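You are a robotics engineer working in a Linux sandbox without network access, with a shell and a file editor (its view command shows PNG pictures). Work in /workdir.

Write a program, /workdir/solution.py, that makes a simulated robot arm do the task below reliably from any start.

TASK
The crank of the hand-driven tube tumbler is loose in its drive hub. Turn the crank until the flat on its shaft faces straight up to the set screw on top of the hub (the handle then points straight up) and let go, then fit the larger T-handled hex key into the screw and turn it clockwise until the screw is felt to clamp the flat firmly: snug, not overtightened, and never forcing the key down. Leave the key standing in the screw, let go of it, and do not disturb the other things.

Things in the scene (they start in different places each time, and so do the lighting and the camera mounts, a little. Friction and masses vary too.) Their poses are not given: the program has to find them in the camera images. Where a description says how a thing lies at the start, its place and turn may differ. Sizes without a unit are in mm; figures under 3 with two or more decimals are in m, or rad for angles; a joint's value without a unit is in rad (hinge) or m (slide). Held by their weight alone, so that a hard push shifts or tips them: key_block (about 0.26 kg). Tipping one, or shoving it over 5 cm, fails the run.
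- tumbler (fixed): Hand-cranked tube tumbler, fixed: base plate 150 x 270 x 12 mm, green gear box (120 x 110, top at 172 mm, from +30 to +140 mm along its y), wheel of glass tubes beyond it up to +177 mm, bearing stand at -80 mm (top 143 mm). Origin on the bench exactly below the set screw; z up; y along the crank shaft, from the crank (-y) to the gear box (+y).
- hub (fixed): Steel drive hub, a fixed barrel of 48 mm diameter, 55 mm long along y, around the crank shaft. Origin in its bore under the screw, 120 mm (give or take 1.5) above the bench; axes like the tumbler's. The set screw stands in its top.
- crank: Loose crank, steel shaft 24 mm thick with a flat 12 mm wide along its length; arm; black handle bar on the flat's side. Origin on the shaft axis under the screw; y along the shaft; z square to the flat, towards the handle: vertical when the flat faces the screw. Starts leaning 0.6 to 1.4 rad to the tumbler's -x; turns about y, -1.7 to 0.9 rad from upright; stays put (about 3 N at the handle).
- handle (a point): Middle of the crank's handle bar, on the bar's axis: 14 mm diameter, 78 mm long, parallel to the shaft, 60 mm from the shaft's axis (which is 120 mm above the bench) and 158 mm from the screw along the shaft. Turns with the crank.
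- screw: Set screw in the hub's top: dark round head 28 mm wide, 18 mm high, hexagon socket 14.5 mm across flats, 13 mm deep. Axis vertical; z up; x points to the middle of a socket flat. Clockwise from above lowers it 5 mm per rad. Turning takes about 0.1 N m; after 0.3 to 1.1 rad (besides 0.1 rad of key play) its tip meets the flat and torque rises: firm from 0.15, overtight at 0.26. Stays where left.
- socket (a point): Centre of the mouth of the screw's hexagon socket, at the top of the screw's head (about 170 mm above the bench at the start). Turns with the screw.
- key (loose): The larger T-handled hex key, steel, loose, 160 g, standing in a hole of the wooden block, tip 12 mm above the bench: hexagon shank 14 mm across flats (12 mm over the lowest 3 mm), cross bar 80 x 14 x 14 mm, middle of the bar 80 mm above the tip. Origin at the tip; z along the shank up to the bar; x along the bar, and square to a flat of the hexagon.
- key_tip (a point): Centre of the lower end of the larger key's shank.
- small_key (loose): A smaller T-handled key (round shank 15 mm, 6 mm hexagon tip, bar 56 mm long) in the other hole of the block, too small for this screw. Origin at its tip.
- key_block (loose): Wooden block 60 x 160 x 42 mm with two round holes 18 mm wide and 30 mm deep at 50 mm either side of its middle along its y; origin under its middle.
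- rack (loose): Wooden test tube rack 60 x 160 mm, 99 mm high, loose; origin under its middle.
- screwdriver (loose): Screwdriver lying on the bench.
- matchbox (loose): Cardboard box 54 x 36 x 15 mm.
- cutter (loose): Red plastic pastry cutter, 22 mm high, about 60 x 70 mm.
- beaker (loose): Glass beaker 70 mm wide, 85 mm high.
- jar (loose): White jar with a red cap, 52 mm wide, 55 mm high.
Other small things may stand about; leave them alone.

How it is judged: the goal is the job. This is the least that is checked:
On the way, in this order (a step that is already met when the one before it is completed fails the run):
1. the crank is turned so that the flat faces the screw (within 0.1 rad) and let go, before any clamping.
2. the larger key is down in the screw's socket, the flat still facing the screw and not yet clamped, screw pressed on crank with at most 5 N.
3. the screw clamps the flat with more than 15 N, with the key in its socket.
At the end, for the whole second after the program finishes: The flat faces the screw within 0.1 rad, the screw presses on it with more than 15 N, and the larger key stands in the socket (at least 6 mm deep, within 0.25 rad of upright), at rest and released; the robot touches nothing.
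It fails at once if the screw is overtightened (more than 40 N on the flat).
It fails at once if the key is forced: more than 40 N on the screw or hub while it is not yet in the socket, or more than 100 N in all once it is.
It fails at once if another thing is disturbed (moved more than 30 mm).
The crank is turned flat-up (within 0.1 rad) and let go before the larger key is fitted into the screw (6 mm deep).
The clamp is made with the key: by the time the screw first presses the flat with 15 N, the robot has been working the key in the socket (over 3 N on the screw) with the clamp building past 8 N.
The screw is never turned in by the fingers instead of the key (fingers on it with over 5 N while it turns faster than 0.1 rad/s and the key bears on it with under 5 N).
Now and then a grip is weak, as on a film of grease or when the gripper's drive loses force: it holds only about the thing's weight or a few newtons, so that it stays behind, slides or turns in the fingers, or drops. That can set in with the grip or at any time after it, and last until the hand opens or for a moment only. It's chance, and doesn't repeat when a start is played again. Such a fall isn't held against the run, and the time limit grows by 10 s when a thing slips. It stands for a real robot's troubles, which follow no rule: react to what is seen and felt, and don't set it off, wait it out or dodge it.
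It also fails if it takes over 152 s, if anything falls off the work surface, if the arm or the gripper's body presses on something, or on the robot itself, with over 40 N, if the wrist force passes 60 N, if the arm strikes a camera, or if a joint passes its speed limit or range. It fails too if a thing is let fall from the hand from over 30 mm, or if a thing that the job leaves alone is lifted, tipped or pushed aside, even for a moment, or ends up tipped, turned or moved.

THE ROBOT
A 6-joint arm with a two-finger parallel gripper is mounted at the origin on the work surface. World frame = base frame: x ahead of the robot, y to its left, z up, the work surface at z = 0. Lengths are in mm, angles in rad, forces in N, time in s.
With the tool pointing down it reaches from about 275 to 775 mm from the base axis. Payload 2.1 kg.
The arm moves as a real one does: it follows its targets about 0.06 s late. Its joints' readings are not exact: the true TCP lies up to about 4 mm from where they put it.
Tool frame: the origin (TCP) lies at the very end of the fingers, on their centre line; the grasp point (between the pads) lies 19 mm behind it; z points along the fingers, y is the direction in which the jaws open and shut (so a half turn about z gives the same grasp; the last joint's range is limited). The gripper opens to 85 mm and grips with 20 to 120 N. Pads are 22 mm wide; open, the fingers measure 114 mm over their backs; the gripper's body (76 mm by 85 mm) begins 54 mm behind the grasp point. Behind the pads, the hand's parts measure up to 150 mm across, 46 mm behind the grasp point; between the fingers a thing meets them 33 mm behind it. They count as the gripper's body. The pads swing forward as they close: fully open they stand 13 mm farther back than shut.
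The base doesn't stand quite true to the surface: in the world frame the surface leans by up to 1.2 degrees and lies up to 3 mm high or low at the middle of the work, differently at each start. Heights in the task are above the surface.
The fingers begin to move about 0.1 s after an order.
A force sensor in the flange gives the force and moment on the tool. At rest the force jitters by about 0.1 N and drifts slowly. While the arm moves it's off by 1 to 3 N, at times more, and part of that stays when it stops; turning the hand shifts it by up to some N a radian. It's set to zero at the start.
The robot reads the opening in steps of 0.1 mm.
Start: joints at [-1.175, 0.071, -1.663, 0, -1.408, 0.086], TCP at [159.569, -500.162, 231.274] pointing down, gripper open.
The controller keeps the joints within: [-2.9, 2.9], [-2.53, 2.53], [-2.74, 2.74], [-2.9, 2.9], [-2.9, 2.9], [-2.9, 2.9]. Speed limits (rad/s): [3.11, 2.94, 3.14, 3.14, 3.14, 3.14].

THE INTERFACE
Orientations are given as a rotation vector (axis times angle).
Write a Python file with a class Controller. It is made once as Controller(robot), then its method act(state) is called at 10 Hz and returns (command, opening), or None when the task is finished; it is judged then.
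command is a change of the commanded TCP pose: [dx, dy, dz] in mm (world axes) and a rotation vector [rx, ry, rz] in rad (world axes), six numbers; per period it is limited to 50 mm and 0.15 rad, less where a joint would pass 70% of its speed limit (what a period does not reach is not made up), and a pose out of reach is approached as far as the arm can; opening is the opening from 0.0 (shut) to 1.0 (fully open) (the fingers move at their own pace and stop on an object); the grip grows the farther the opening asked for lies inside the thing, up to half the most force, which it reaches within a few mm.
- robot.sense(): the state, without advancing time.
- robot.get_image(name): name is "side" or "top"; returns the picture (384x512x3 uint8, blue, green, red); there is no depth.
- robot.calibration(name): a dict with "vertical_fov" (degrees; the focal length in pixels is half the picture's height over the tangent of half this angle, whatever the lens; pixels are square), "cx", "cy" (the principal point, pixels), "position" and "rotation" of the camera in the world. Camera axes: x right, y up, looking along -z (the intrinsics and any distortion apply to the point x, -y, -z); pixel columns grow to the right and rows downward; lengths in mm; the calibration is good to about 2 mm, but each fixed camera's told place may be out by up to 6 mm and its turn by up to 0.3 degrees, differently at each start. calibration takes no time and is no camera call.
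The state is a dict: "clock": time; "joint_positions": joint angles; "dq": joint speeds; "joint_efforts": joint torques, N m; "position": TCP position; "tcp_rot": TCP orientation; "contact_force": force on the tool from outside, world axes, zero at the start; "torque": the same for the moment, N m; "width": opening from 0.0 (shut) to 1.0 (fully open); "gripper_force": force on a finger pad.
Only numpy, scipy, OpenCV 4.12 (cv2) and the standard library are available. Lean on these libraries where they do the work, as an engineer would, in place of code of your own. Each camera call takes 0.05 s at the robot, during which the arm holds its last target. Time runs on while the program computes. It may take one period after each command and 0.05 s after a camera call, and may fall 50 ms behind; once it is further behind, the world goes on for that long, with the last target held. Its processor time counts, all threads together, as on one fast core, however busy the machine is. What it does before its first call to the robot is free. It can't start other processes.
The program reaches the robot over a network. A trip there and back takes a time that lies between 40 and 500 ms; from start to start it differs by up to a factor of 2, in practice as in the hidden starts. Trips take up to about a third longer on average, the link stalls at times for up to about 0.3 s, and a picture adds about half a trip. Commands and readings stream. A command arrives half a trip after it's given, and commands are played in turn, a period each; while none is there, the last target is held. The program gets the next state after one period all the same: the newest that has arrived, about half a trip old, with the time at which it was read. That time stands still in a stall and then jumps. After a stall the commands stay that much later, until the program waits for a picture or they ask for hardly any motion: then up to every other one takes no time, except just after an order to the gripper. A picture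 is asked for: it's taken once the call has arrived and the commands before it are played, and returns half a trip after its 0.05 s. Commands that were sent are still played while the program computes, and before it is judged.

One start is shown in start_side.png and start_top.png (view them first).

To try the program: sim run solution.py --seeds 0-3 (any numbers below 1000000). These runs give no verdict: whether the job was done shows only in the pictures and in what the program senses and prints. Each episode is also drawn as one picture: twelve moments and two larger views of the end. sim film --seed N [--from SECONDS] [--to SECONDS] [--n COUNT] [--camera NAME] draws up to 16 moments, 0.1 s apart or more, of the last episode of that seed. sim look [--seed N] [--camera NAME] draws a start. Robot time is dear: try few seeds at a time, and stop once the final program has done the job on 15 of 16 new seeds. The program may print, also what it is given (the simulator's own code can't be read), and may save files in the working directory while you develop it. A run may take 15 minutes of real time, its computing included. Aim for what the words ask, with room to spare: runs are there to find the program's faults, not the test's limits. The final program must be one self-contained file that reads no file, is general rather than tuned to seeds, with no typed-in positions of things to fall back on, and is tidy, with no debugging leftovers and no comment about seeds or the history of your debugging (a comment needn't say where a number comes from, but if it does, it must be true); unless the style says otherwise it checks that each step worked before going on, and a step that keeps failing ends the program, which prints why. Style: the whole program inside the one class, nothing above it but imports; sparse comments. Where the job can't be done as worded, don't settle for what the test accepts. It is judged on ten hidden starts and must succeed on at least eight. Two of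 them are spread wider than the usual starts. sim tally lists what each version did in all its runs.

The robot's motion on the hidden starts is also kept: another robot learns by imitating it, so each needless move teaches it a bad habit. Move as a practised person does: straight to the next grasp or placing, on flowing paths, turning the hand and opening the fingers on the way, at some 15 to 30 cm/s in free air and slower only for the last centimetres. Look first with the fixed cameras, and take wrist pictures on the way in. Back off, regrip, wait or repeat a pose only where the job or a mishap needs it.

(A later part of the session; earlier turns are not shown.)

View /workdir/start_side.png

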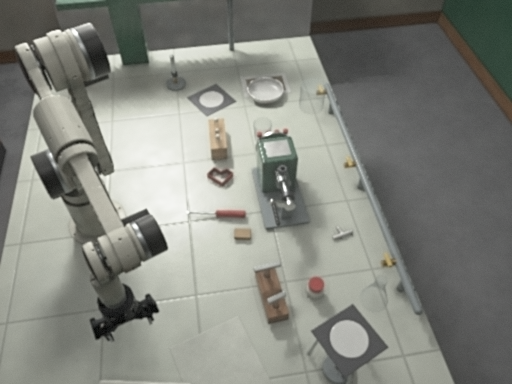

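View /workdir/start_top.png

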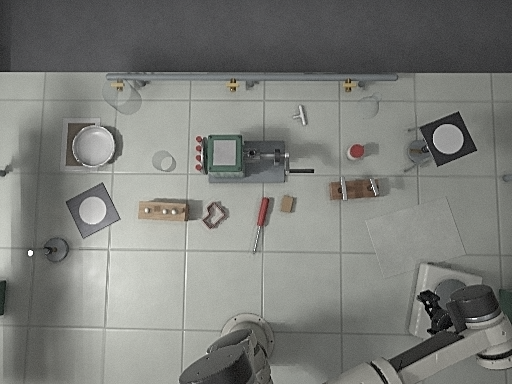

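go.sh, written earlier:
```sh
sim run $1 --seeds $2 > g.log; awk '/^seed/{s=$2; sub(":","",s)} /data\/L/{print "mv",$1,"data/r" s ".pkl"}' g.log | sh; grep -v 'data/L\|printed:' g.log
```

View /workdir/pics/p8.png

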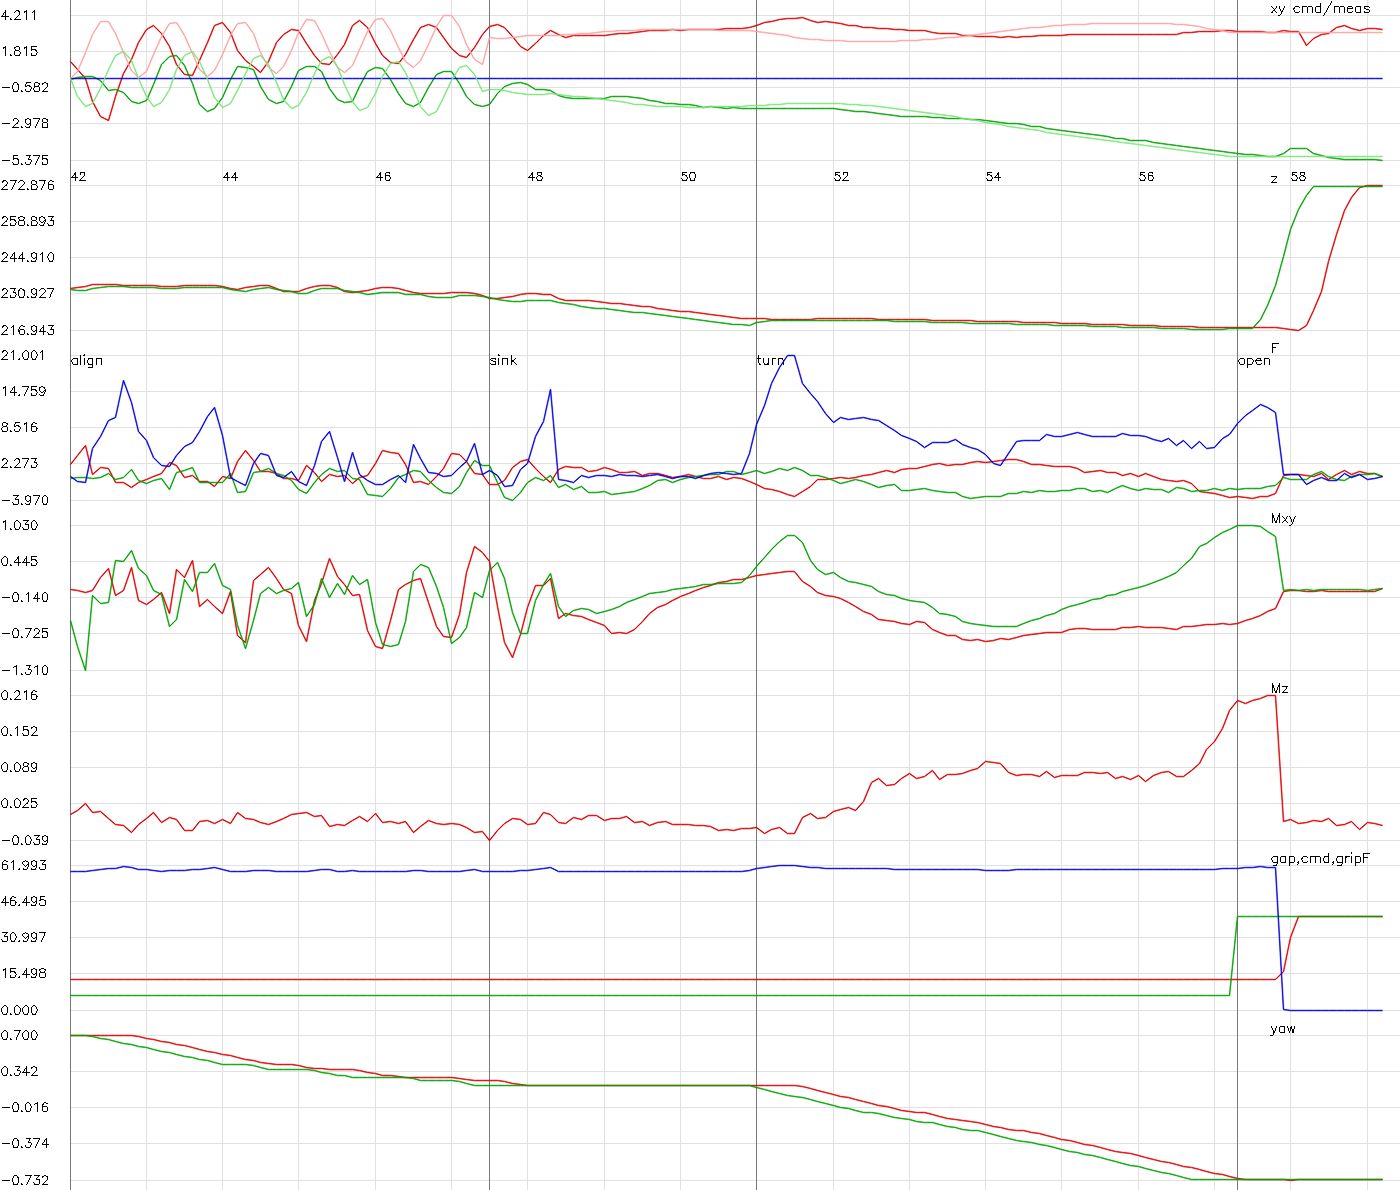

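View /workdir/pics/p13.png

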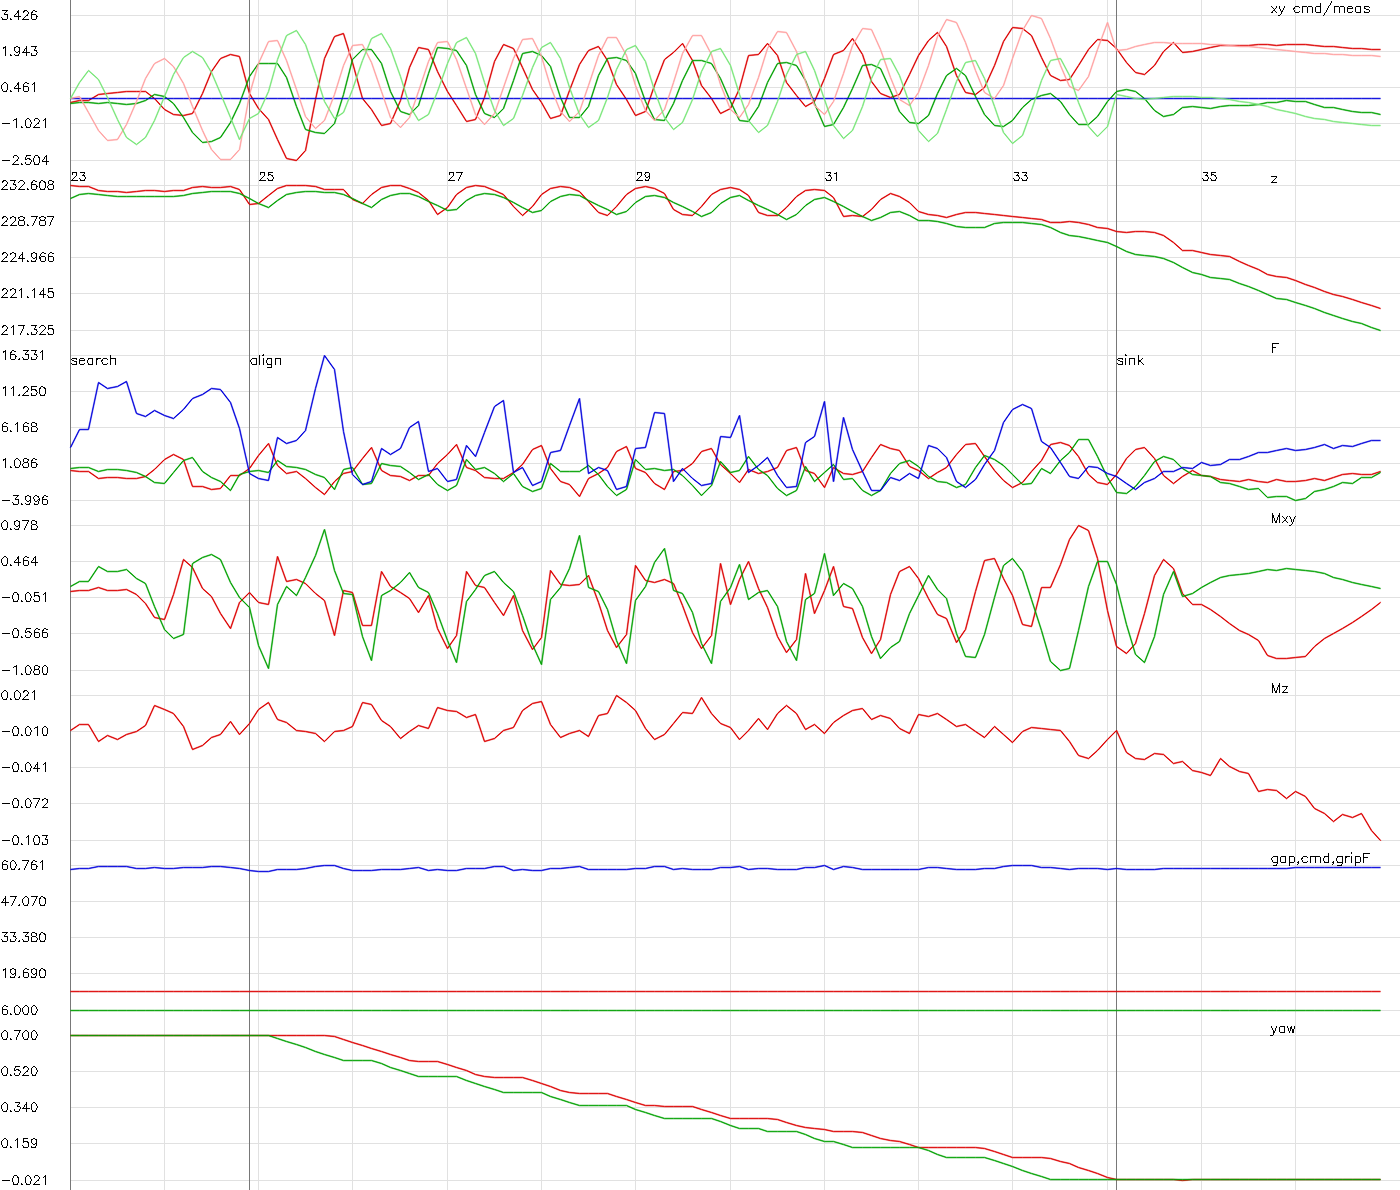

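```bash
cd /workdir; python3 - <<'E'
s=open('ctl.py').read()
def rep(a,b):
    global s
    assert s.count(a)==1,(a,s.count(a));s=s.replace(a,b)
def sec(a,b,t):
    global s
    s=s[:s.index(a)]+t+s[s.index(b):]
sec("    def turn_crank","    def carry_key",'''    def turn_crank(self, lean):
        def handle(angle):
            return self.screw_xy + self.rot(self.heading) @ [-60 * np.sin(angle), -160], 120 + 60 * np.cos(angle)

        def grip(angle):
            return self.place(*handle(angle)) - [0, 0, 18]

        self.tag='go'
        self.gap = 20 + 7 * self.doubt(*handle(lean))
        yield from self.travel(self.arch(grip(lean), 230), self.heading - np.pi / 2)
        self.tag='close'
        yield from self.close_on(*handle(lean), width=14.4, gap=13.3, touch=0.8, sigma=0.5)
        if not (yield from self.until(lambda: self.width < 14.8 and self.pinch > 1)):
            raise RuntimeError("the crank's handle is not between the fingers")
        self.tag='crank'
        for t in np.linspace(0, 1, int(8 + 10 * abs(lean)))[1:]:
            turned = lean * self.ease(t)
            rolled = min(6 * abs(turned), 5.5)  # the handle rolls along the pads
            yield self.step(grip(lean - turned) + [0, 0, rolled])
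        yield from self.hold(2)
        self.tag='rel'
        yield from self.release()

    def grasp_key(self):
        doubt = self.doubt(self.key_xy, 98)
        self.gap = 24 + 6 * doubt
        grip = self.place(self.key_xy, 98) - [0, 0, 86 - self.TIP]
        yield from self.travel(self.arch(grip, 245), (self.key_yaw + 1.9) % np.pi - 1.9)
        self.tag='kclose'
        if doubt > 2.8:
            yield from self.close_on(self.key_xy, 98, width=16, gap=6, touch=0.13, sigma=1.5)
        else:
            yield from self.shut()
        self.key_in, self.key_grip, self.hole_depth = "stand", self.target, 30

''')
sec("    def carry_key","    def find_socket",'''    def carry_key(self):
        self.tag='carry'
        self.mouth = self.place(self.screw_xy, 172) + [0, 0, self.TIP - 2]
        rise = self.bench_row(self.screw_xy) - self.bench_row(self.key_xy)
        hover = self.mouth + [0, 0, 3 + 2 * np.sqrt(rise @ self.cov @ rise)]
        self.key_in = "air"
        path = self.arch(hover, 295 if self.target[2] < 200 else 270)
        yield from self.travel(path, self.START_YAW, self.TILT, gently=0.7 * self.hole_depth)
        yield from self.arrive()

''')
s=s.replace("LIFT_YAW = 0.7 ","START_YAW = 0.7")
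rep('''            try:
''','''            try:
                yield from self.confirm_grip()
''')
rep("self.press(6 if self.force[2] > 1.5 else 12)","self.press(6 if self.resting else 12)")
rep('''        yield from self.touch_down(self.mouth[2])
''','''        while self.force[2] < 2.5:
            if self.at[2] < self.mouth[2] - 25:
                raise RuntimeError("the key's tip does not meet the screw")
            if self.at[2] < self.mouth[2] - 7:
                self.tilt_towards(0)
            yield self.step([*self.target[:2], self.press(25)])
''')
sec("    def seat_key","        print('seat'",'''    def seat_key(self):
        """Turns and wiggles the key until its hexagon drops in."""
        self.tag='align'
        start, caught_at, way = self.yaw, None, -1
        for _ in range(300):
            if self.at[2] < self.touch_level - 5:
                break
            if caught_at is None:
                if self.twist > 0.055:
                    caught_at = self.hand_yaw
                    print('caught') #D
                way = 1 if self.yaw < start - 1.25 else -1 if self.yaw > start else way
                self.yaw += 0.016 * way * self.resting
                if abs(self.yaw - start) > 0.25:
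                    self.tilt_towards(-way * self.TILT)
            elif self.twist < -0.05:
                print('was in') #D
                break  # held both ways within the play, so it had gone straight in
            elif self.hand_yaw > caught_at + 0.22:
                caught_at = None
            else:
                self.yaw += 0.008 * self.resting
            yield self.orbit(1.8, 6 if self.resting else 14)
        else:
            raise RuntimeError("the key does not drop into the socket")
        print('turned %.2f'%(start-self.yaw)) #D
        self.key_in = "socket"

    def sink_key(self):
        self.tag='sink'
        for _ in range(90):
            depth = self.touch_level - self.at[2]
            if self.tilt == 0 and self.force[2] > 6 and abs(self.twist) < 0.04:
                break
            self.tilt_towards(0)
            self.yaw += np.clip(0.06 * self.twist, -0.005, 0.005)
            yield self.orbit(0, 24 if depth < 10 else 16)
        else:
            raise RuntimeError("the key does not reach the bottom of the socket")
''')
rep("        self.tag='turn'\n","\n    def tighten(self):\n        self.tag='turn'\n")
rep("                yield from self.tighten()\n","                yield from self.sink_key()\n                yield from self.tighten()\n")
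rep("running + 0.115:","running + 0.11:")
rep("/ 1.25, 0.035 if self.hand_yaw > self.slip_yaw - 0.1 else 0.11)","/ 1.4, 0.035 if self.hand_yaw > self.slip_yaw - 0.1 else 0.1)")
rep("self.orbit(0, 2 + 10 * self.LEAD * (self.hand_yaw - self.yaw))","self.orbit(0, 1 + 10 * self.LEAD * ahead)")
sec("    def touch_down","    # The hand",'''    def recover(self):
        """Brings the key to rest where it stands by itself, opens the hand and grips afresh."""
        self.tag='recover'
        self.holding = False
        if self.key_in == "air":
            yield from self.set_down()
        else:
            if self.key_in == "socket":
                self.slip_yaw, self.yaw = self.yaw, self.hand_yaw + 0.02
            else:
                self.key_in = "air"
            for _ in range(10 if self.tilt else 1):
                self.tilt_towards(0)
                yield self.step([*self.middle, self.target[2]])
            yield from self.release(24)
        yield from self.shut()
        yield from self.until(lambda: self.width > 17, 6)

    def set_down(self):
        """Stands the key in its hole if it has not left it, else on the block or the gear box."""
        stand = self.key_grip
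        if self.target[2] - stand[2] > min(12, self.hole_depth) or np.ptp([self.target[:2], stand[:2]], axis=0).max() > 1:
            at_stand = np.linalg.norm(self.at - stand) < self.hole_depth + 5
            if at_stand:
                yield from self.arrive()
            if at_stand and self.width < 9:
                pass
            elif at_stand and self.target[2] - stand[2] < self.hole_depth - 4:
                yield from self.lower_key(stand[2] + 12)
            else:
                stands = [self.place(xy, z) + [0, 0, self.TIP] for xy, z in ((self.block_xy, 42), (self.lid_xy, 172))]
                stand = min(stands, key=lambda p: np.linalg.norm(p[:2] - self.target[:2]))
                above = stand + [0, 0, 22]
                yield from self.travel(self.arch(above, max(self.target[2], above[2] + 12)))
                yield from self.arrive()
                yield from self.lower_key(stand[2] - 8)
                if self.width < 9:
                    raise RuntimeError("the key has fallen from the hand")
                self.hole_depth = 0
        yield from self.release(24 if self.width > 9 else 34)
        yield from self.travel([stand])
        self.key_in, self.key_grip = "stand", stand

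    def lower_key(self, lowest):
        while self.force[2] < 1.5 and self.at[2] > lowest and self.width > 9:
            yield self.step([*self.target[:2], self.press(35)])

''')
sec("    def shut","    # Feeling",'''    def shut(self):
        while self.gap > 6:
            self.gap = max(self.gap - 2.5, 6)
            yield self.step()

    def confirm_grip(self):
        for _ in range(4):
            yield from self.until(lambda: self.width < 16.3)
            closed = self.clock
            yield from self.until(lambda: self.pinch > self.FIRM or self.clock > closed + 0.5)
            if self.width < 9:
                raise RuntimeError("the key is not between the fingers")
            if self.pinch > self.FIRM:
                self.holding = True
                return
            print("The grip is weak; gripping again.")
            yield from self.release(24)
            yield from self.shut()
            yield from self.until(lambda: self.width > 17, 6)
        raise RuntimeError("the grip on the key stays weak")

    def release(self, gap=36):
        self.holding, self.gap = False, gap
        yield from self.hold(3)

''')
rep("        rested, felt = 0, None\n","        opened, rested, felt = self.gap, 0, None\n")
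rep("self.width < 39.5","self.width < opened - 0.5")
rep("        self.state = state #D\n","        self.state = state #D\n        self.clock = state[\"clock\"]\n")
rep("        self.twist = -self.moment @ z\n","        self.twist = -self.moment @ z\n        self.support = [*self.support[-3:], self.force[2]]\n        self.resting = max(self.support) > 3\n")
rep("        self.free = []\n","        self.free, self.support = [], []\n")
rep("(self.pinch < self.FIRM or self.width > 15)","self.pinch < self.FIRM")
rep("    def until(",'''    def tilt_towards(self, tilt):
        self.tilt = np.clip(tilt, self.tilt - 0.005, self.tilt + 0.005)

    def hold(self, periods):
        for _ in range(periods):
            yield self.step()

    def until(''')
rep(".max(1) / 1.2",".max(1) / 1.05")
rep('''        if not (yield from self.until(lambda: np.linalg.norm(self.at - self.target) < 1.5, 30)):
            raise''','''        goal = self.target
        for _ in range(3):
            if (yield from self.until(lambda: np.linalg.norm(self.at - goal) < 1.5)):
                break
            self.target, self.attitude = self.at, self.hand
            yield from self.travel([goal], tilt=self.tilt)
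        else:
            raise''')
rep('''        return self.target[2] + np.clip(0.6 * (surface - force / 10 - self.target[2]), -0.5, 1)''','''        relief = 0.03 * max(self.force[2] - force, 0)
        return self.target[2] + np.clip(0.6 * (surface - force / 10 - self.target[2]), -0.5, relief)''')
open('ctl.py','w').write(s)
s=open('vis.py').read()
rep("83 * self.rot","82 * self.rot");rep("hole + r, 3)","hole + r, 4)");rep("top(hole, 3)","top(hole, 4)");rep("[50, -20], 3,","[50, -20], 4,")
rep("    def learn(",'''    def doubt(self, xy, z):
        rows = self.place_rows(xy, z)[:2]
        return np.sqrt(np.diag(rows @ self.cov @ rows.T).max())

    def learn(''')
open('vis.py','w').write(s)
E
python3 mk.py; cat > t6.py <<'E'
from t1 import *
import dev
B=[]
for i in range(36):
    r=Rb(load(i));r.sense=lambda:r.d['st'];v=dev._C(r);L_=v.survey();top=v.look('top');o=[]
    if v.base is not None:B.append(v.base)
    places = v.grid(np.arange(150, 800, 4), np.arange(-600, 600, 4));c=top(places,42);red,yel=c[...,2]-c[...,1],c[...,1]-c[...,0]
    for t in(v.brown(c),np.clip(np.minimum(2*red-1.2*yel,2*yel)/(c.mean(-1)+10)/.4,0,1)):
        a=v.match(t,places,np.arange(-1.57,1.57,.1),(30,80),(45,95));t[np.linalg.norm(places-a[1],axis=-1)<90]=0
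        o+=[a[0],v.match(t,places,np.arange(-1.57,1.57,.1),(30,80),(45,95))[0]/a[0],np.linalg.norm(a[1]-v.block_xy)]
    print(i,'%.2f %.2f'%(L_,v.dbg),np.array(o))
print(np.mean(B,0),len(B))
E
python3 t6.py
```

```text
0 0.99 0.47 [ 0.472  0.624 10.858  0.455  0.563 10.858]
1 0.92 0.23 [ 0.461  0.431 23.83   0.444  0.261 23.83 ]
2 0.66 0.32 [ 0.426  0.43  24.052  0.412  0.281 24.052]
3 1.24 0.28 [ 0.401  0.475 18.149  0.396  0.321 18.149]
4 0.71 0.34 [ 0.388  0.607 16.431  0.356  0.454 16.431]
5 1.35 0.30 [0.339 0.527 7.403 0.351 0.317 7.403]
6 0.85 0.39 [ 0.416  0.6   14.384  0.403  0.533 10.429]
7 0.77 0.43 [ 0.457  0.54  16.367  0.391  0.392 16.367]
8 1.27 0.35 [ 0.378  0.525 19.951  0.374  0.332 19.951]
9 1.27 0.43 [0.436 0.764 3.264 0.443 0.744 3.264]
10 1.04 0.36 [ 0.37   0.563 28.384  0.391  0.473  2.254]
11 1.01 0.36 [ 0.471  0.539 19.216  0.444  0.369 19.216]
12 0.98 0.34 [0.496 0.575 9.561 0.492 0.449 9.561]
13 0.64 0.33 [ 0.303  0.725 18.663  0.308  0.464 18.663]
14 1.01 0.43 [ 0.392  0.517 24.485  0.381  0.382 24.485]
15 1.07 0.21 [ 0.323  0.565 20.272  0.34   0.376 15.45 ]
16 1.37 0.40 [ 0.477  0.468 13.788  0.464  0.264 17.774]
17 0.80 0.42 [ 0.258  0.598 13.343  0.235  0.276 17.343]
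18 0.99 0.22 [ 0.393  0.387 13.465  0.38   0.241 13.465]
19 1.01 0.33 [ 0.361  0.872 13.058  0.348  0.746 13.058]
20 0.84 0.32 [ 0.42   0.468 20.079  0.354  0.413 20.079]
21 0.61 0.22 [ 0.288  0.637 14.409  0.228  0.502 14.409]
22 1.46 0.45 [ 0.489  0.389 12.004  0.411  0.329 15.909]
23 0.85 0.48 [ 0.397  0.557 26.66   0.381  0.257  1.405]
24 0.82 0.38 [ 0.36   0.501 20.574  0.338  0.365 20.574]
25 1.20 0.31 [0.347 0.781 5.364 0.344 0.71  5.364]
26 0.94 0.34 [0.353 0.62  1.552 0.358 0.442 1.552]
27 1.19 0.49 [0.453 0.552 3.843 0.451 0.447 3.843]
28 0.98 0.49 [ 0.436  0.364 19.339  0.409  0.163 19.339]
29 0.61 0.33 [ 0.448  0.596 16.417  0.454  0.476  7.501]
30 1.06 0.38 [0.484 0.456 1.835 0.484 0.347 1.835]
31 0.66 0.31 [ 0.371  0.385 16.364  0.317  0.307 16.364]
32 0.73 0.39 [0.429 0.423 6.442 0.428 0.228 6.442]
33 1.24 0.52 [ 0.419  0.497 15.141  0.388  0.269 15.141]
34 1.18 0.37 [0.368 0.59  2.325 0.374 0.477 2.325]
35 0.77 0.36 [ 0.298  0.6   11.761  0.325  0.394 11.761]
[-0.515  1.265] 34
```

```bash
cd /workdir; python3 - <<'E'
s=open('vis.py').read()
a=s.index("    def find_key");b=s.index("        shifts = self.grid(np.arange(-18")
s=s[:a]+'''    def wooden_things(self, top):
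        """For the two likeliest places: the evidence of keys there, and the pose of block and bars."""
        places = self.grid(np.arange(150, 800, 4), np.arange(-600, 600, 4))
        tint = self.brown(top(places, 42))
        for _ in range(2):
            contrast, centre, yaw = self.match(tint, places, np.arange(-1.57, 1.57, 0.1), (30, 80), (45, 95))
            tint[(np.abs((places - centre) @ self.rot(yaw)) < (45, 100)).all(-1)] = 0
            *centre, yaw = self.refine(lambda p: self.block_edges(top, p[:2], p[2]), [*centre, yaw], [3, 3, 0.05])
            along = self.rot(yaw)[:, 1]
            centres = centre + np.outer(np.arange(-36, 37, 2), along)
            turns = yaw + np.arange(-1.2, 1.21, 0.08)
            bars = np.array([[self.bar_edges(top, centres + hole * along, a, 56) for a in turns] for hole in (-50, 50)])
            best = (bars.max(1).sum(0) + self.block_edges(top, centres, yaw)).argmax()
            bars = bars[..., best]
            yield contrast * bars.max(1).min(), [*centres[best], yaw, *turns[bars.argmax(1)]]

    def find_key(self, top, side):
        """The block's middle, the longer bar's middle as each camera sees it, and that bar's yaw."""
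        evidence, start = max(self.wooden_things(top))
        if evidence < 40:
            raise RuntimeError("the key block is not in the picture")
'''+s[b:]
s=s.replace("        return lean\n","        return min(lean, 1.42)\n")
open('vis.py','w').write(s)
E
python3 mk.py; cat > t6.py <<'E'
from t1 import *
import dev
for i in range(36):
    r=Rb(load(i));r.sense=lambda:r.d['st'];v=dev._C(r);v.survey()
    print(i,[int(e) for e,_ in v.wooden_things(v.look('top'))],v.key_xy.round(),end='; ')
E
python3 t6.py
cat > emu.py <<'E'
import sys
from util import *
cases=eval(sys.argv[1])
open('emu_dev.py','w').write(open('dev.py').read()+'''
_D=Controller
class Controller(_D):
    def __init__(s,r):
        super().__init__(r);s.case=%r[round(float(r.calibration('top')['position'][0]),2)];s.n=0;s.on=0
    def act(s,st):
        out=super().act(st)
        if out is None:return out
        tag,n,gap,dur=s.case
        s.n+=s.tag==tag
        if s.n==n and s.tag==tag:s.on=dur
        if s.gap>20:s.on=0
        if s.on:s.on-=1;return out[0],gap/85
        return out
'''%{round(float(load(k)['cal']['top']['position'][0]),2):v for k,v in cases.items()})
E
python3 emu.py "{20:('carry',1,15.6,999),21:('carry',8,14.6,999),22:('carry',24,14.6,999),23:('search',1,14.9,999),24:('align',8,15.2,999),25:('turn',30,15.2,999)}"; sh go.sh emu_dev.py 20-25
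```

```text
0 [351, 81] [494. 130.]; 1 [313, 80] [ 321. -327.]; 2 [307, 55] [ 368. -320.]; 3 [350, 61] [ 400. -431.]; 4 [427, 75] [339. 342.]; 5 [242, 69] [494. 328.]; 6 [260, 81] [441. 425.]; 7 [333, 69] [ 424. -461.]; 8 [474, 69] [455. 388.]; 9 [280, 96] [ 353. -300.]; 10 [212, 63] [ 460. -143.]; 11 [498, 90] [347. 371.]; 12 [321, 115] [433. 322.]; 13 [240, 67] [397. 189.]; 14 [356, 76] [406. 239.]; 15 [287, 56] [400. 327.]; 16 [341, 85] [451. 331.]; 17 [240, 50] [426. 312.]; 18 [251, 61] [326. 382.]; 19 [410, 100] [548. 425.]; 20 [454, 71] [340. 277.]; 21 [301, 57] [524. 317.]; 22 [335, 66] [516. 362.]; 23 [330, 68] [ 388. -237.]; 24 [255, 53] [ 466. -398.]; 25 [234, 86] [386. 279.]; 26 [212, 72] [ 409. -149.]; 27 [292, 82] [ 451. -264.]; 28 [404, 59] [463. 255.]; 29 [336, 78] [520. 249.]; 30 [335, 75] [ 470. -183.]; 31 [380, 44] [413. 358.]; 32 [275, 61] [ 553. -327.]; 33 [410, 67] [442. 257.]; 34 [190, 60] [433. 225.]; 35 [248, 56] [454. 201.]; seed 20: ran (43.6 s, 0.42 s of it while the program computed)
  peaks : {'wrist_N': 22.09, 'joint_speed': 0.44}
    felt -3.25 [1.   0.01] z 160 w 18.8 push -4.11 [-2.5 -5.5]
    lean after -0.01999999999999924
    The key slipped; gripping it again.
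    carry air 14.4833 15.58665105386417 2.0544512942433357
    touch [ 0.2 -0.2  0.9]
    r 1.4 mouth [-0.5 -0.5] -1.8
    turned 0.62
    seat [ -0.9  -1.  -11.7] depth 12.6
    Screw snug at 0.19 N m.
    run 0.093 E 0.216 turn 0.70
seed 21: ran (45.88 s, 0.44 s of it while the program computed)
  peaks : {'wrist_N': 15.47, 'joint_speed': 0.45}
    felt -1.89 [ 0.99 -0.17] z 169 w 17.3 push -2.83 None
    felt -3.32 [0.49 0.87] z 98 w 22.5 push -0.48 None
    lean after 0.010000000000000786
    The grip is weak; gripping again.
    The key slipped; gripping it again.
    carry air 19.3833 14.619203747072598 13.00907302647829
    touch [ 0.1 -0.  -0.9]
    r 1.3 mouth [-0.7 -0.5] -2.3
    caught
    turned 0.08
    seat [ -1.4  -1.1 -13.8] depth 12.9
    Screw snug at 0.19 N m.
    run 0.105 E 0.228 turn 0.66
seed 22: ran (51.43 s, 0.42 s of it while the program computed)
  peaks : {'wrist_N': 23.43, 'joint_speed': 0.44}
    felt -2.36 [1.   0.07] z 129 w 18.6 push -1.61 [-2.5 -1. ]
    lean after 0.020000000000000795
    The key slipped; gripping it again.
    carry air 14.5583 13.436768149882903 28.433219119906425
    The key slipped; gripping it again.
    carry air 19.0583 14.404215456674471 12.250328958034515
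    touch [ 0.3 -0.1  1.5]
    r 2.3 mouth [1.8 0.8] -1.7
    turned 0.83
    seat [ 2.8  0.6 -5.5] depth 7.1
    Stopped: the screw does not tighten
seed 23: ran (54.74 s, 0.48 s of it while the program computed)
  peaks : {'wrist_N': 15.5, 'joint_speed': 0.38}
    felt -0.93 [ 0.99 -0.16] z 160 w 16.0 push -0.81 [ 0.  -1.5]
    lean after 7.771561172376096e-16
    touch [ 0.2 -0.2 -1.1]
    The key slipped; gripping it again.
    search air 20.6833 14.834192037470723 14.642424434423447
    touch [ 0.2 -0.1  0. ]
    r 3.4 mouth [-2.   1.9] -1.8
    turned 0.66
    seat [ -2.4   2.9 -13.2] depth 13.2
    Screw snug at 0.21 N m.
    run 0.101 E 0.235 turn 0.79
seed 24: ran (44.9 s, 0.5 s of it while the program computed)
  peaks : {'wrist_N': 14.76, 'joint_speed': 0.4}
    felt -1.69 [1.   0.01] z 161 w 15.7 push -4.19 [-5.  7.]
    lean after -0.009999999999999232
    touch [ 0.2 -0.1  2.5]
    r 2.0 mouth [-0.8 -1.2] -1.7
    The key slipped; gripping it again.
    align mouth 20.8667 15.264168618266977 6.67402264662087
    touch [-1.4 -1.3 -0.9]
    r 3.2 mouth [-2.4 -1.1] -0.0
    turned 0.56
    seat [ -1.4  -0.2 -10.6] depth 9.7
    Screw snug at 0.21 N m.
    run 0.110 E 0.230 turn 1.14
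seed 25: ran (46.82 s, 0.45 s of it while the program computed)
  peaks : {'wrist_N': 39.72, 'joint_speed': 0.27}
    felt 1.68 [ 1.   -0.07] z 143 w 15.6 push 3.36 [-3.5 -1.5]
    lean after -0.03999999999999926
    touch [ 0.2 -0.2 -0.1]
    r 2.8 mouth [ 0.2 -0.1] -1.9
    caught
    turned -0.25
    seat [  0.3  -0.3 -10. ] depth 9.9
    The key slipped; gripping it again.
    turn socket 34.2083 15.156674473067914 6.058079246431589
    seat [  0.8  -1.  -12.2] depth 12.1
    Screw snug at 0.20 N m.
    run 0.098 E 0.211 turn 0.70
seed 20 drawn, picture: /workdir/pics/film_75_20.png
seed 21 drawn, picture: /workdir/pics/film_75_21.png
seed 22 drawn, picture: /workdir/pics/film_75_22.png
seed 23 drawn, picture: /workdir/pics/film_75_23.png
seed 24 drawn, picture: /workdir/pics/film_75_24.png
seed 25 drawn, picture: /workdir/pics/film_75_25.png
6 run
```

```bash
cd /workdir; python3 sm.py 20 25; python3 gl.py 22; python3 pl.py 22 down search align sink turn; python3 pl.py 25 close crank search align sink;python3 pl.py 23 search align sink turn open
```

View /workdir/pics/p22.png

View /workdir/pics/film_75_22.png

View /workdir/pics/p25.png

```text
20 close 2.2s/17N crank 1.7s/22N kclose 1.2s/5N recover 5.1s/6N down 3.1s/2N search 0.4s/13N align 4.5s/12N sink 2.9s/6N turn 5.0s/14N | Mz 0.224 E 0.247 depth 12.1 alignMz 0.02
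21 close 3.0s/12N crank 1.5s/15N kclose 5.7s/5N recover 8.3s/13N down 2.5s/2N search 0.3s/6N align 2.0s/9N sink 2.6s/9N turn 3.9s/16N | Mz 0.206 E 0.242 depth 12.4 alignMz 0.09
22 close 2.3s/13N crank 2.3s/24N kclose 1.3s/5N recover 10.3s/18N down 2.5s/2N search 1.7s/8N align 6.3s/7N sink 1.1s/8N turn 8.9s/8N
23 close 2.1s/6N crank 1.7s/10N kclose 1.2s/6N down 5.5s/2N search 4.9s/17N recover 8.7s/18N align 4.9s/12N sink 3.4s/8N turn 4.9s/13N | Mz 0.232 E 0.257 depth 12.6 alignMz 0.04
24 close 1.9s/5N crank 1.7s/11N kclose 1.3s/6N down 1.8s/1N search 5.0s/16N align 7.0s/12N recover 2.7s/8N sink 1.5s/5N turn 6.8s/16N | Mz 0.216 E 0.240 depth 9.1 alignMz 0.01
25 close 2.1s/4N crank 2.0s/39N kclose 1.3s/5N down 3.3s/1N search 2.9s/14N align 3.8s/8N sink 1.8s/5N turn 10.7s/16N recover 1.8s/9N | Mz 0.225 E 0.246 depth 9.4 alignMz 0.08
seed 22
```

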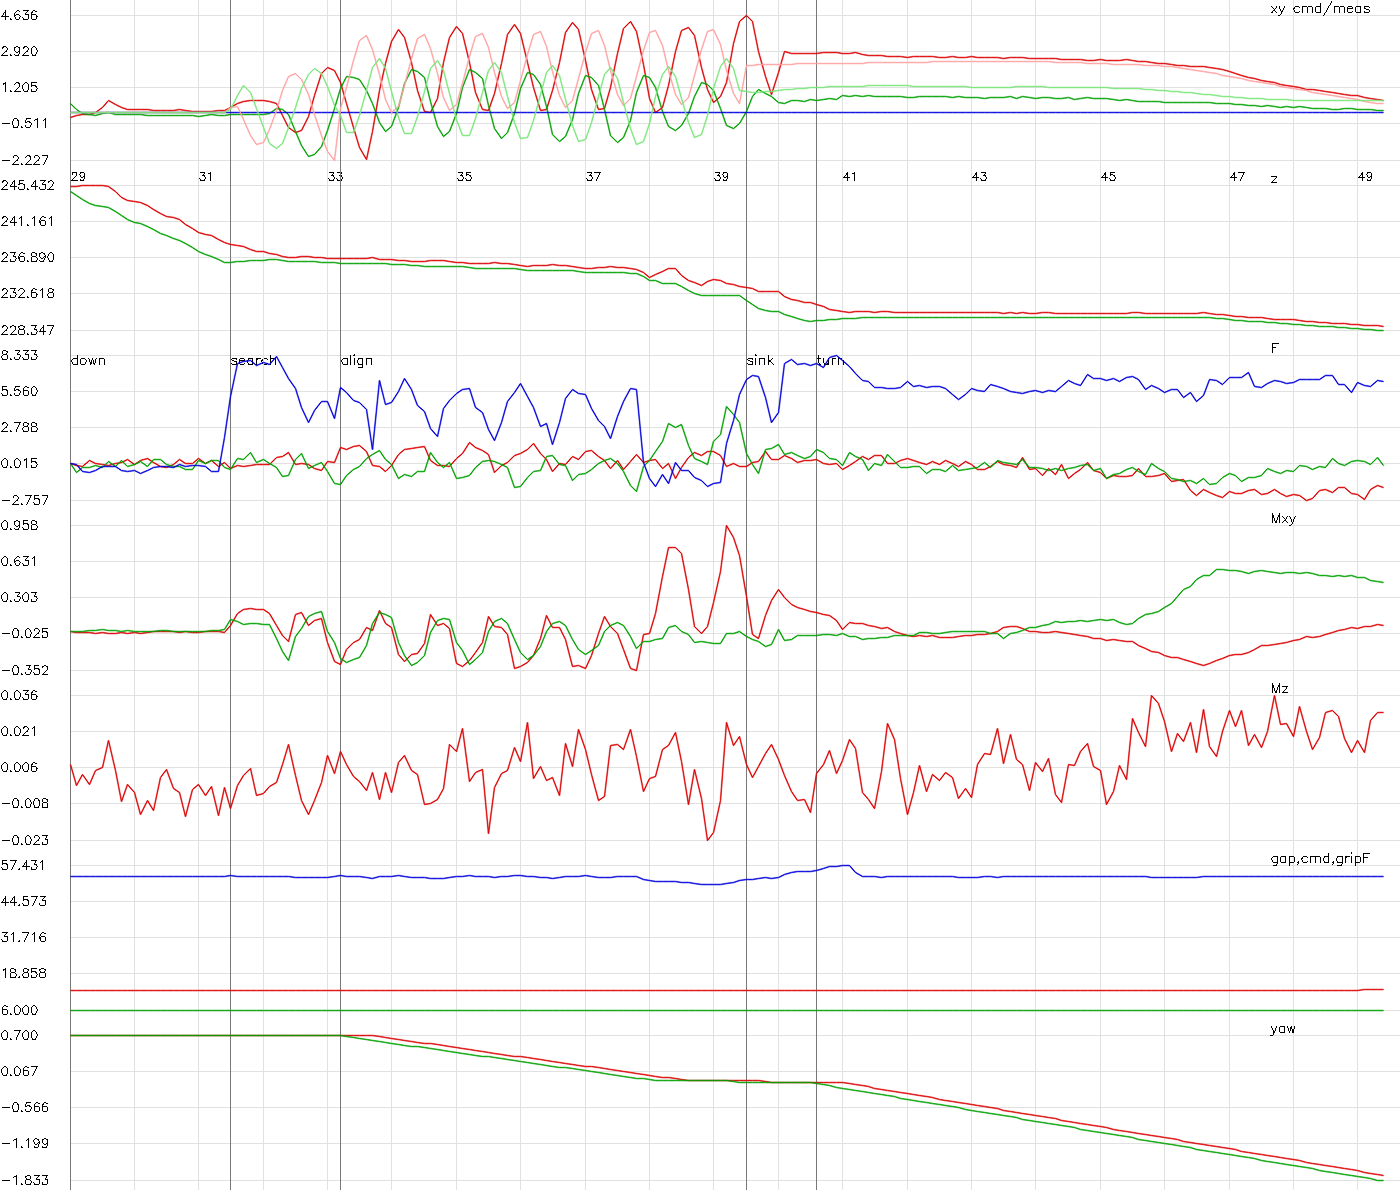

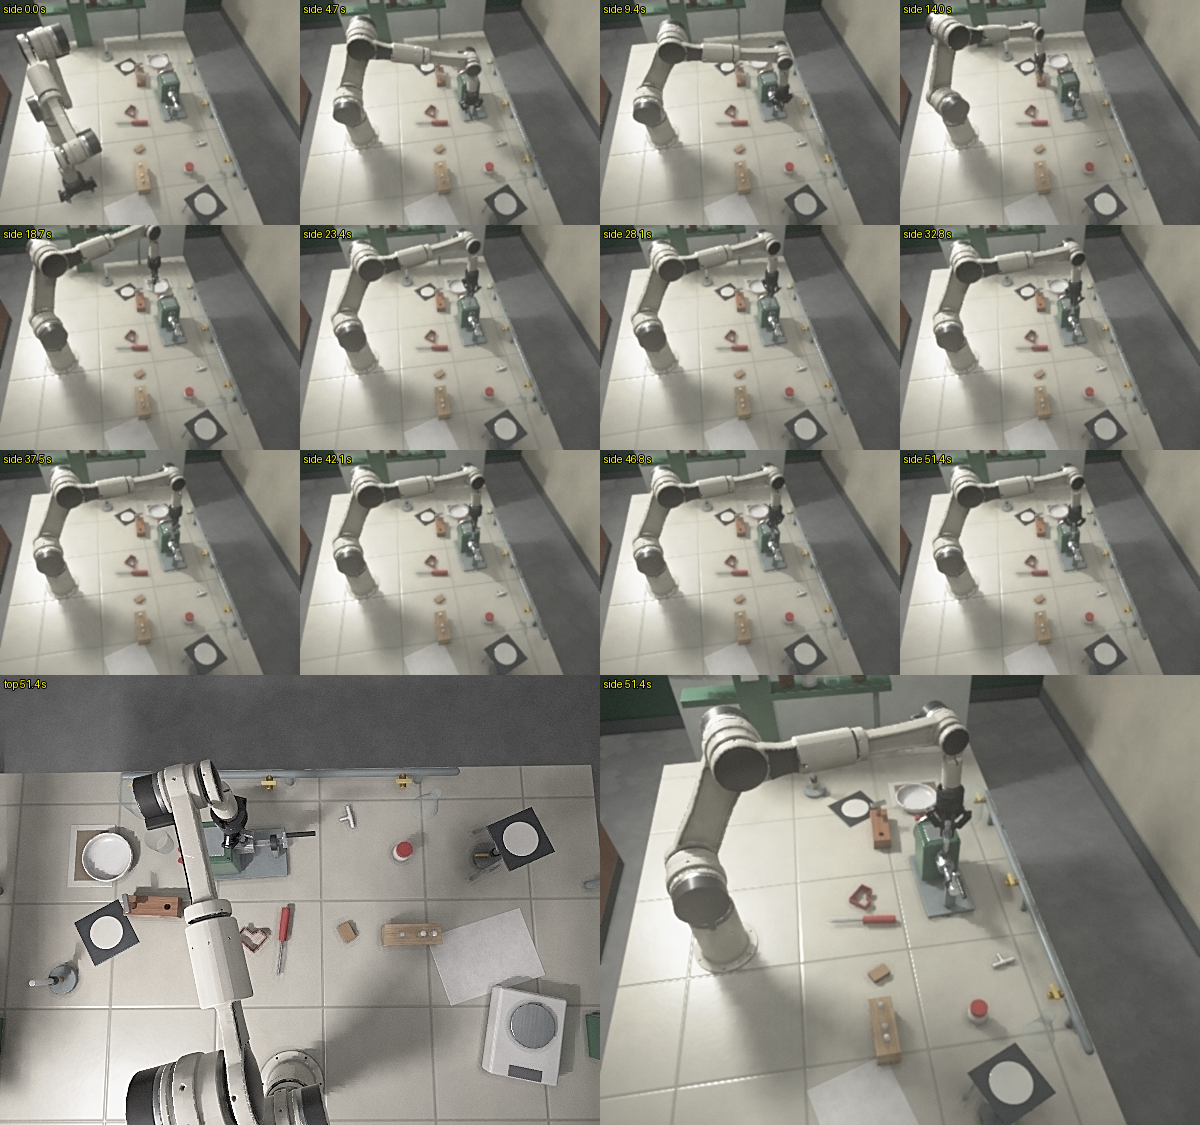

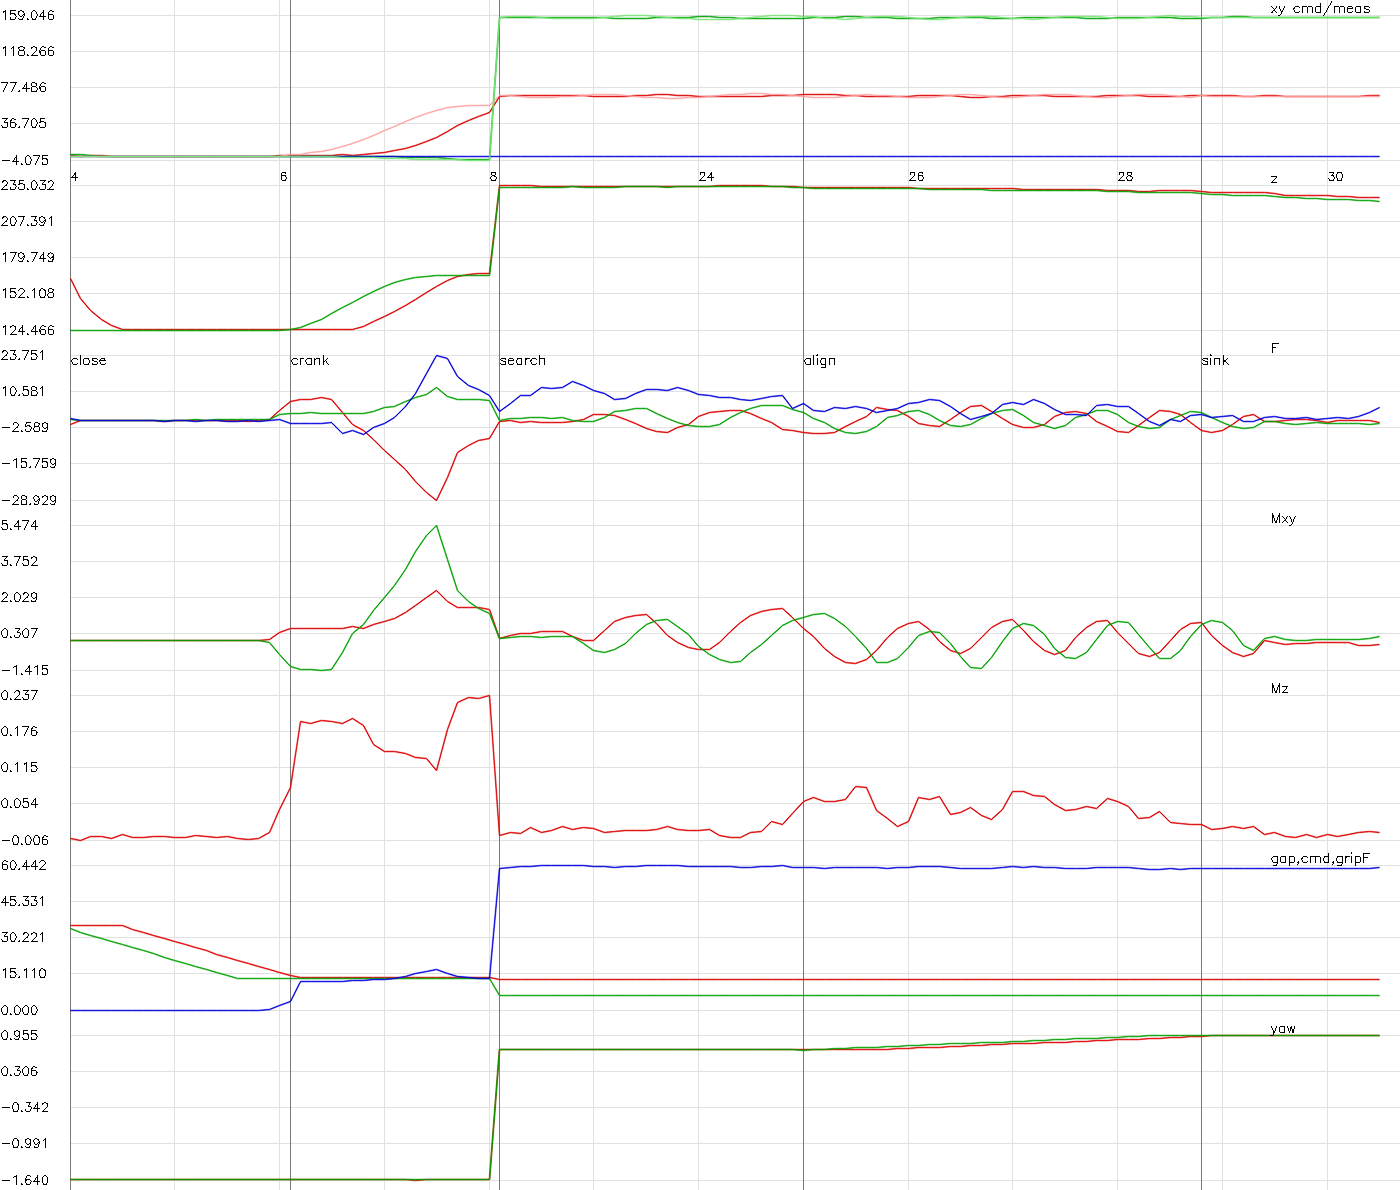

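```bash
cd /workdir; python3 - <<'E'
from util import *
for i in range(4,26):
    log=L(i)[0];g=[l['gripper_force'] for l in log if l['tag'] in('carry','down','search','align','sink','turn')]
    a=[l for l in log if l['tag'] in('search','align')];z0=a[0]['position'][2];k=[j for j,l in enumerate(a) if l['position'][2]<z0-1.2][0]
    print(i,np.sort(g)[:4].round(1),k,'minFz %.1f maxFz %.1f maxlat %.1f'%(min(l['contact_force'][2] for l in a[:k+1]),max(l['contact_force'][2] for l in a[:k+1]),max(np.linalg.norm(l['torque'][:2])/.28 for l in a[:k+1])))
E
```

```text
4 [37.4 37.4 37.5 37.5] 4 minFz 5.0 maxFz 6.2 maxlat 0.6
5 [59.3 59.3 59.3 59.4] 37 minFz -0.5 maxFz 17.7 maxlat 2.3
6 [58.4 58.5 58.5 58.5] 61 minFz 2.6 maxFz 13.5 maxlat 7.7
7 [57.9 58.5 58.5 58.5] 66 minFz 1.4 maxFz 13.8 maxlat 5.8
8 [59. 59. 59. 59.] 145 minFz -0.1 maxFz 18.7 maxlat 2.5
9 [58.4 58.4 58.4 58.4] 23 minFz -0.3 maxFz 16.3 maxlat 5.5
10 [58.5 58.5 58.5 58.5] 4 minFz 0.2 maxFz 13.8 maxlat 1.9
11 [58.4 58.4 58.4 58.4] 4 minFz 1.2 maxFz 10.1 maxlat 1.8
12 [58.4 58.4 58.4 58.4] 16 minFz 0.1 maxFz 15.1 maxlat 6.0
13 [58.5 58.5 58.5 58.5] 19 minFz -0.3 maxFz 12.7 maxlat 2.7
14 [58.4 58.4 58.4 58.4] 64 minFz -0.4 maxFz 17.9 maxlat 5.0
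15 [58.4 58.5 58.5 58.5] 5 minFz 0.1 maxFz 9.5 maxlat 1.7
16 [58.4 58.4 58.5 58.5] 20 minFz -0.5 maxFz 14.4 maxlat 2.2
17 [58.4 58.4 58.4 58.4] 3 minFz 1.1 maxFz 7.0 maxlat 1.9
18 [36.8 58.4 58.4 58.4] 13 minFz -0.4 maxFz 15.3 maxlat 2.5
19 [41.7 58.5 58.5 58.5] 44 minFz 0.5 maxFz 18.4 maxlat 2.7
20 [ 0.  58.4 58.4 58.4] 4 minFz 0.6 maxFz 12.5 maxlat 1.4
21 [58.5 58.5 58.5 58.5] 3 minFz 0.3 maxFz 5.7 maxlat 1.2
22 [ 0.  50.4 50.4 50.4] 7 minFz 5.2 maxFz 8.2 maxlat 0.8
23 [ 0.  58.5 58.5 58.6] 52 minFz -1.1 maxFz 17.0 maxlat 10.7
24 [17.  58.3 58.3 58.4] 11 minFz 0.4 maxFz 15.5 maxlat 2.2
25 [ 0.1 58.3 58.3 58.3] 28 minFz 3.3 maxFz 14.0 maxlat 5.9
```

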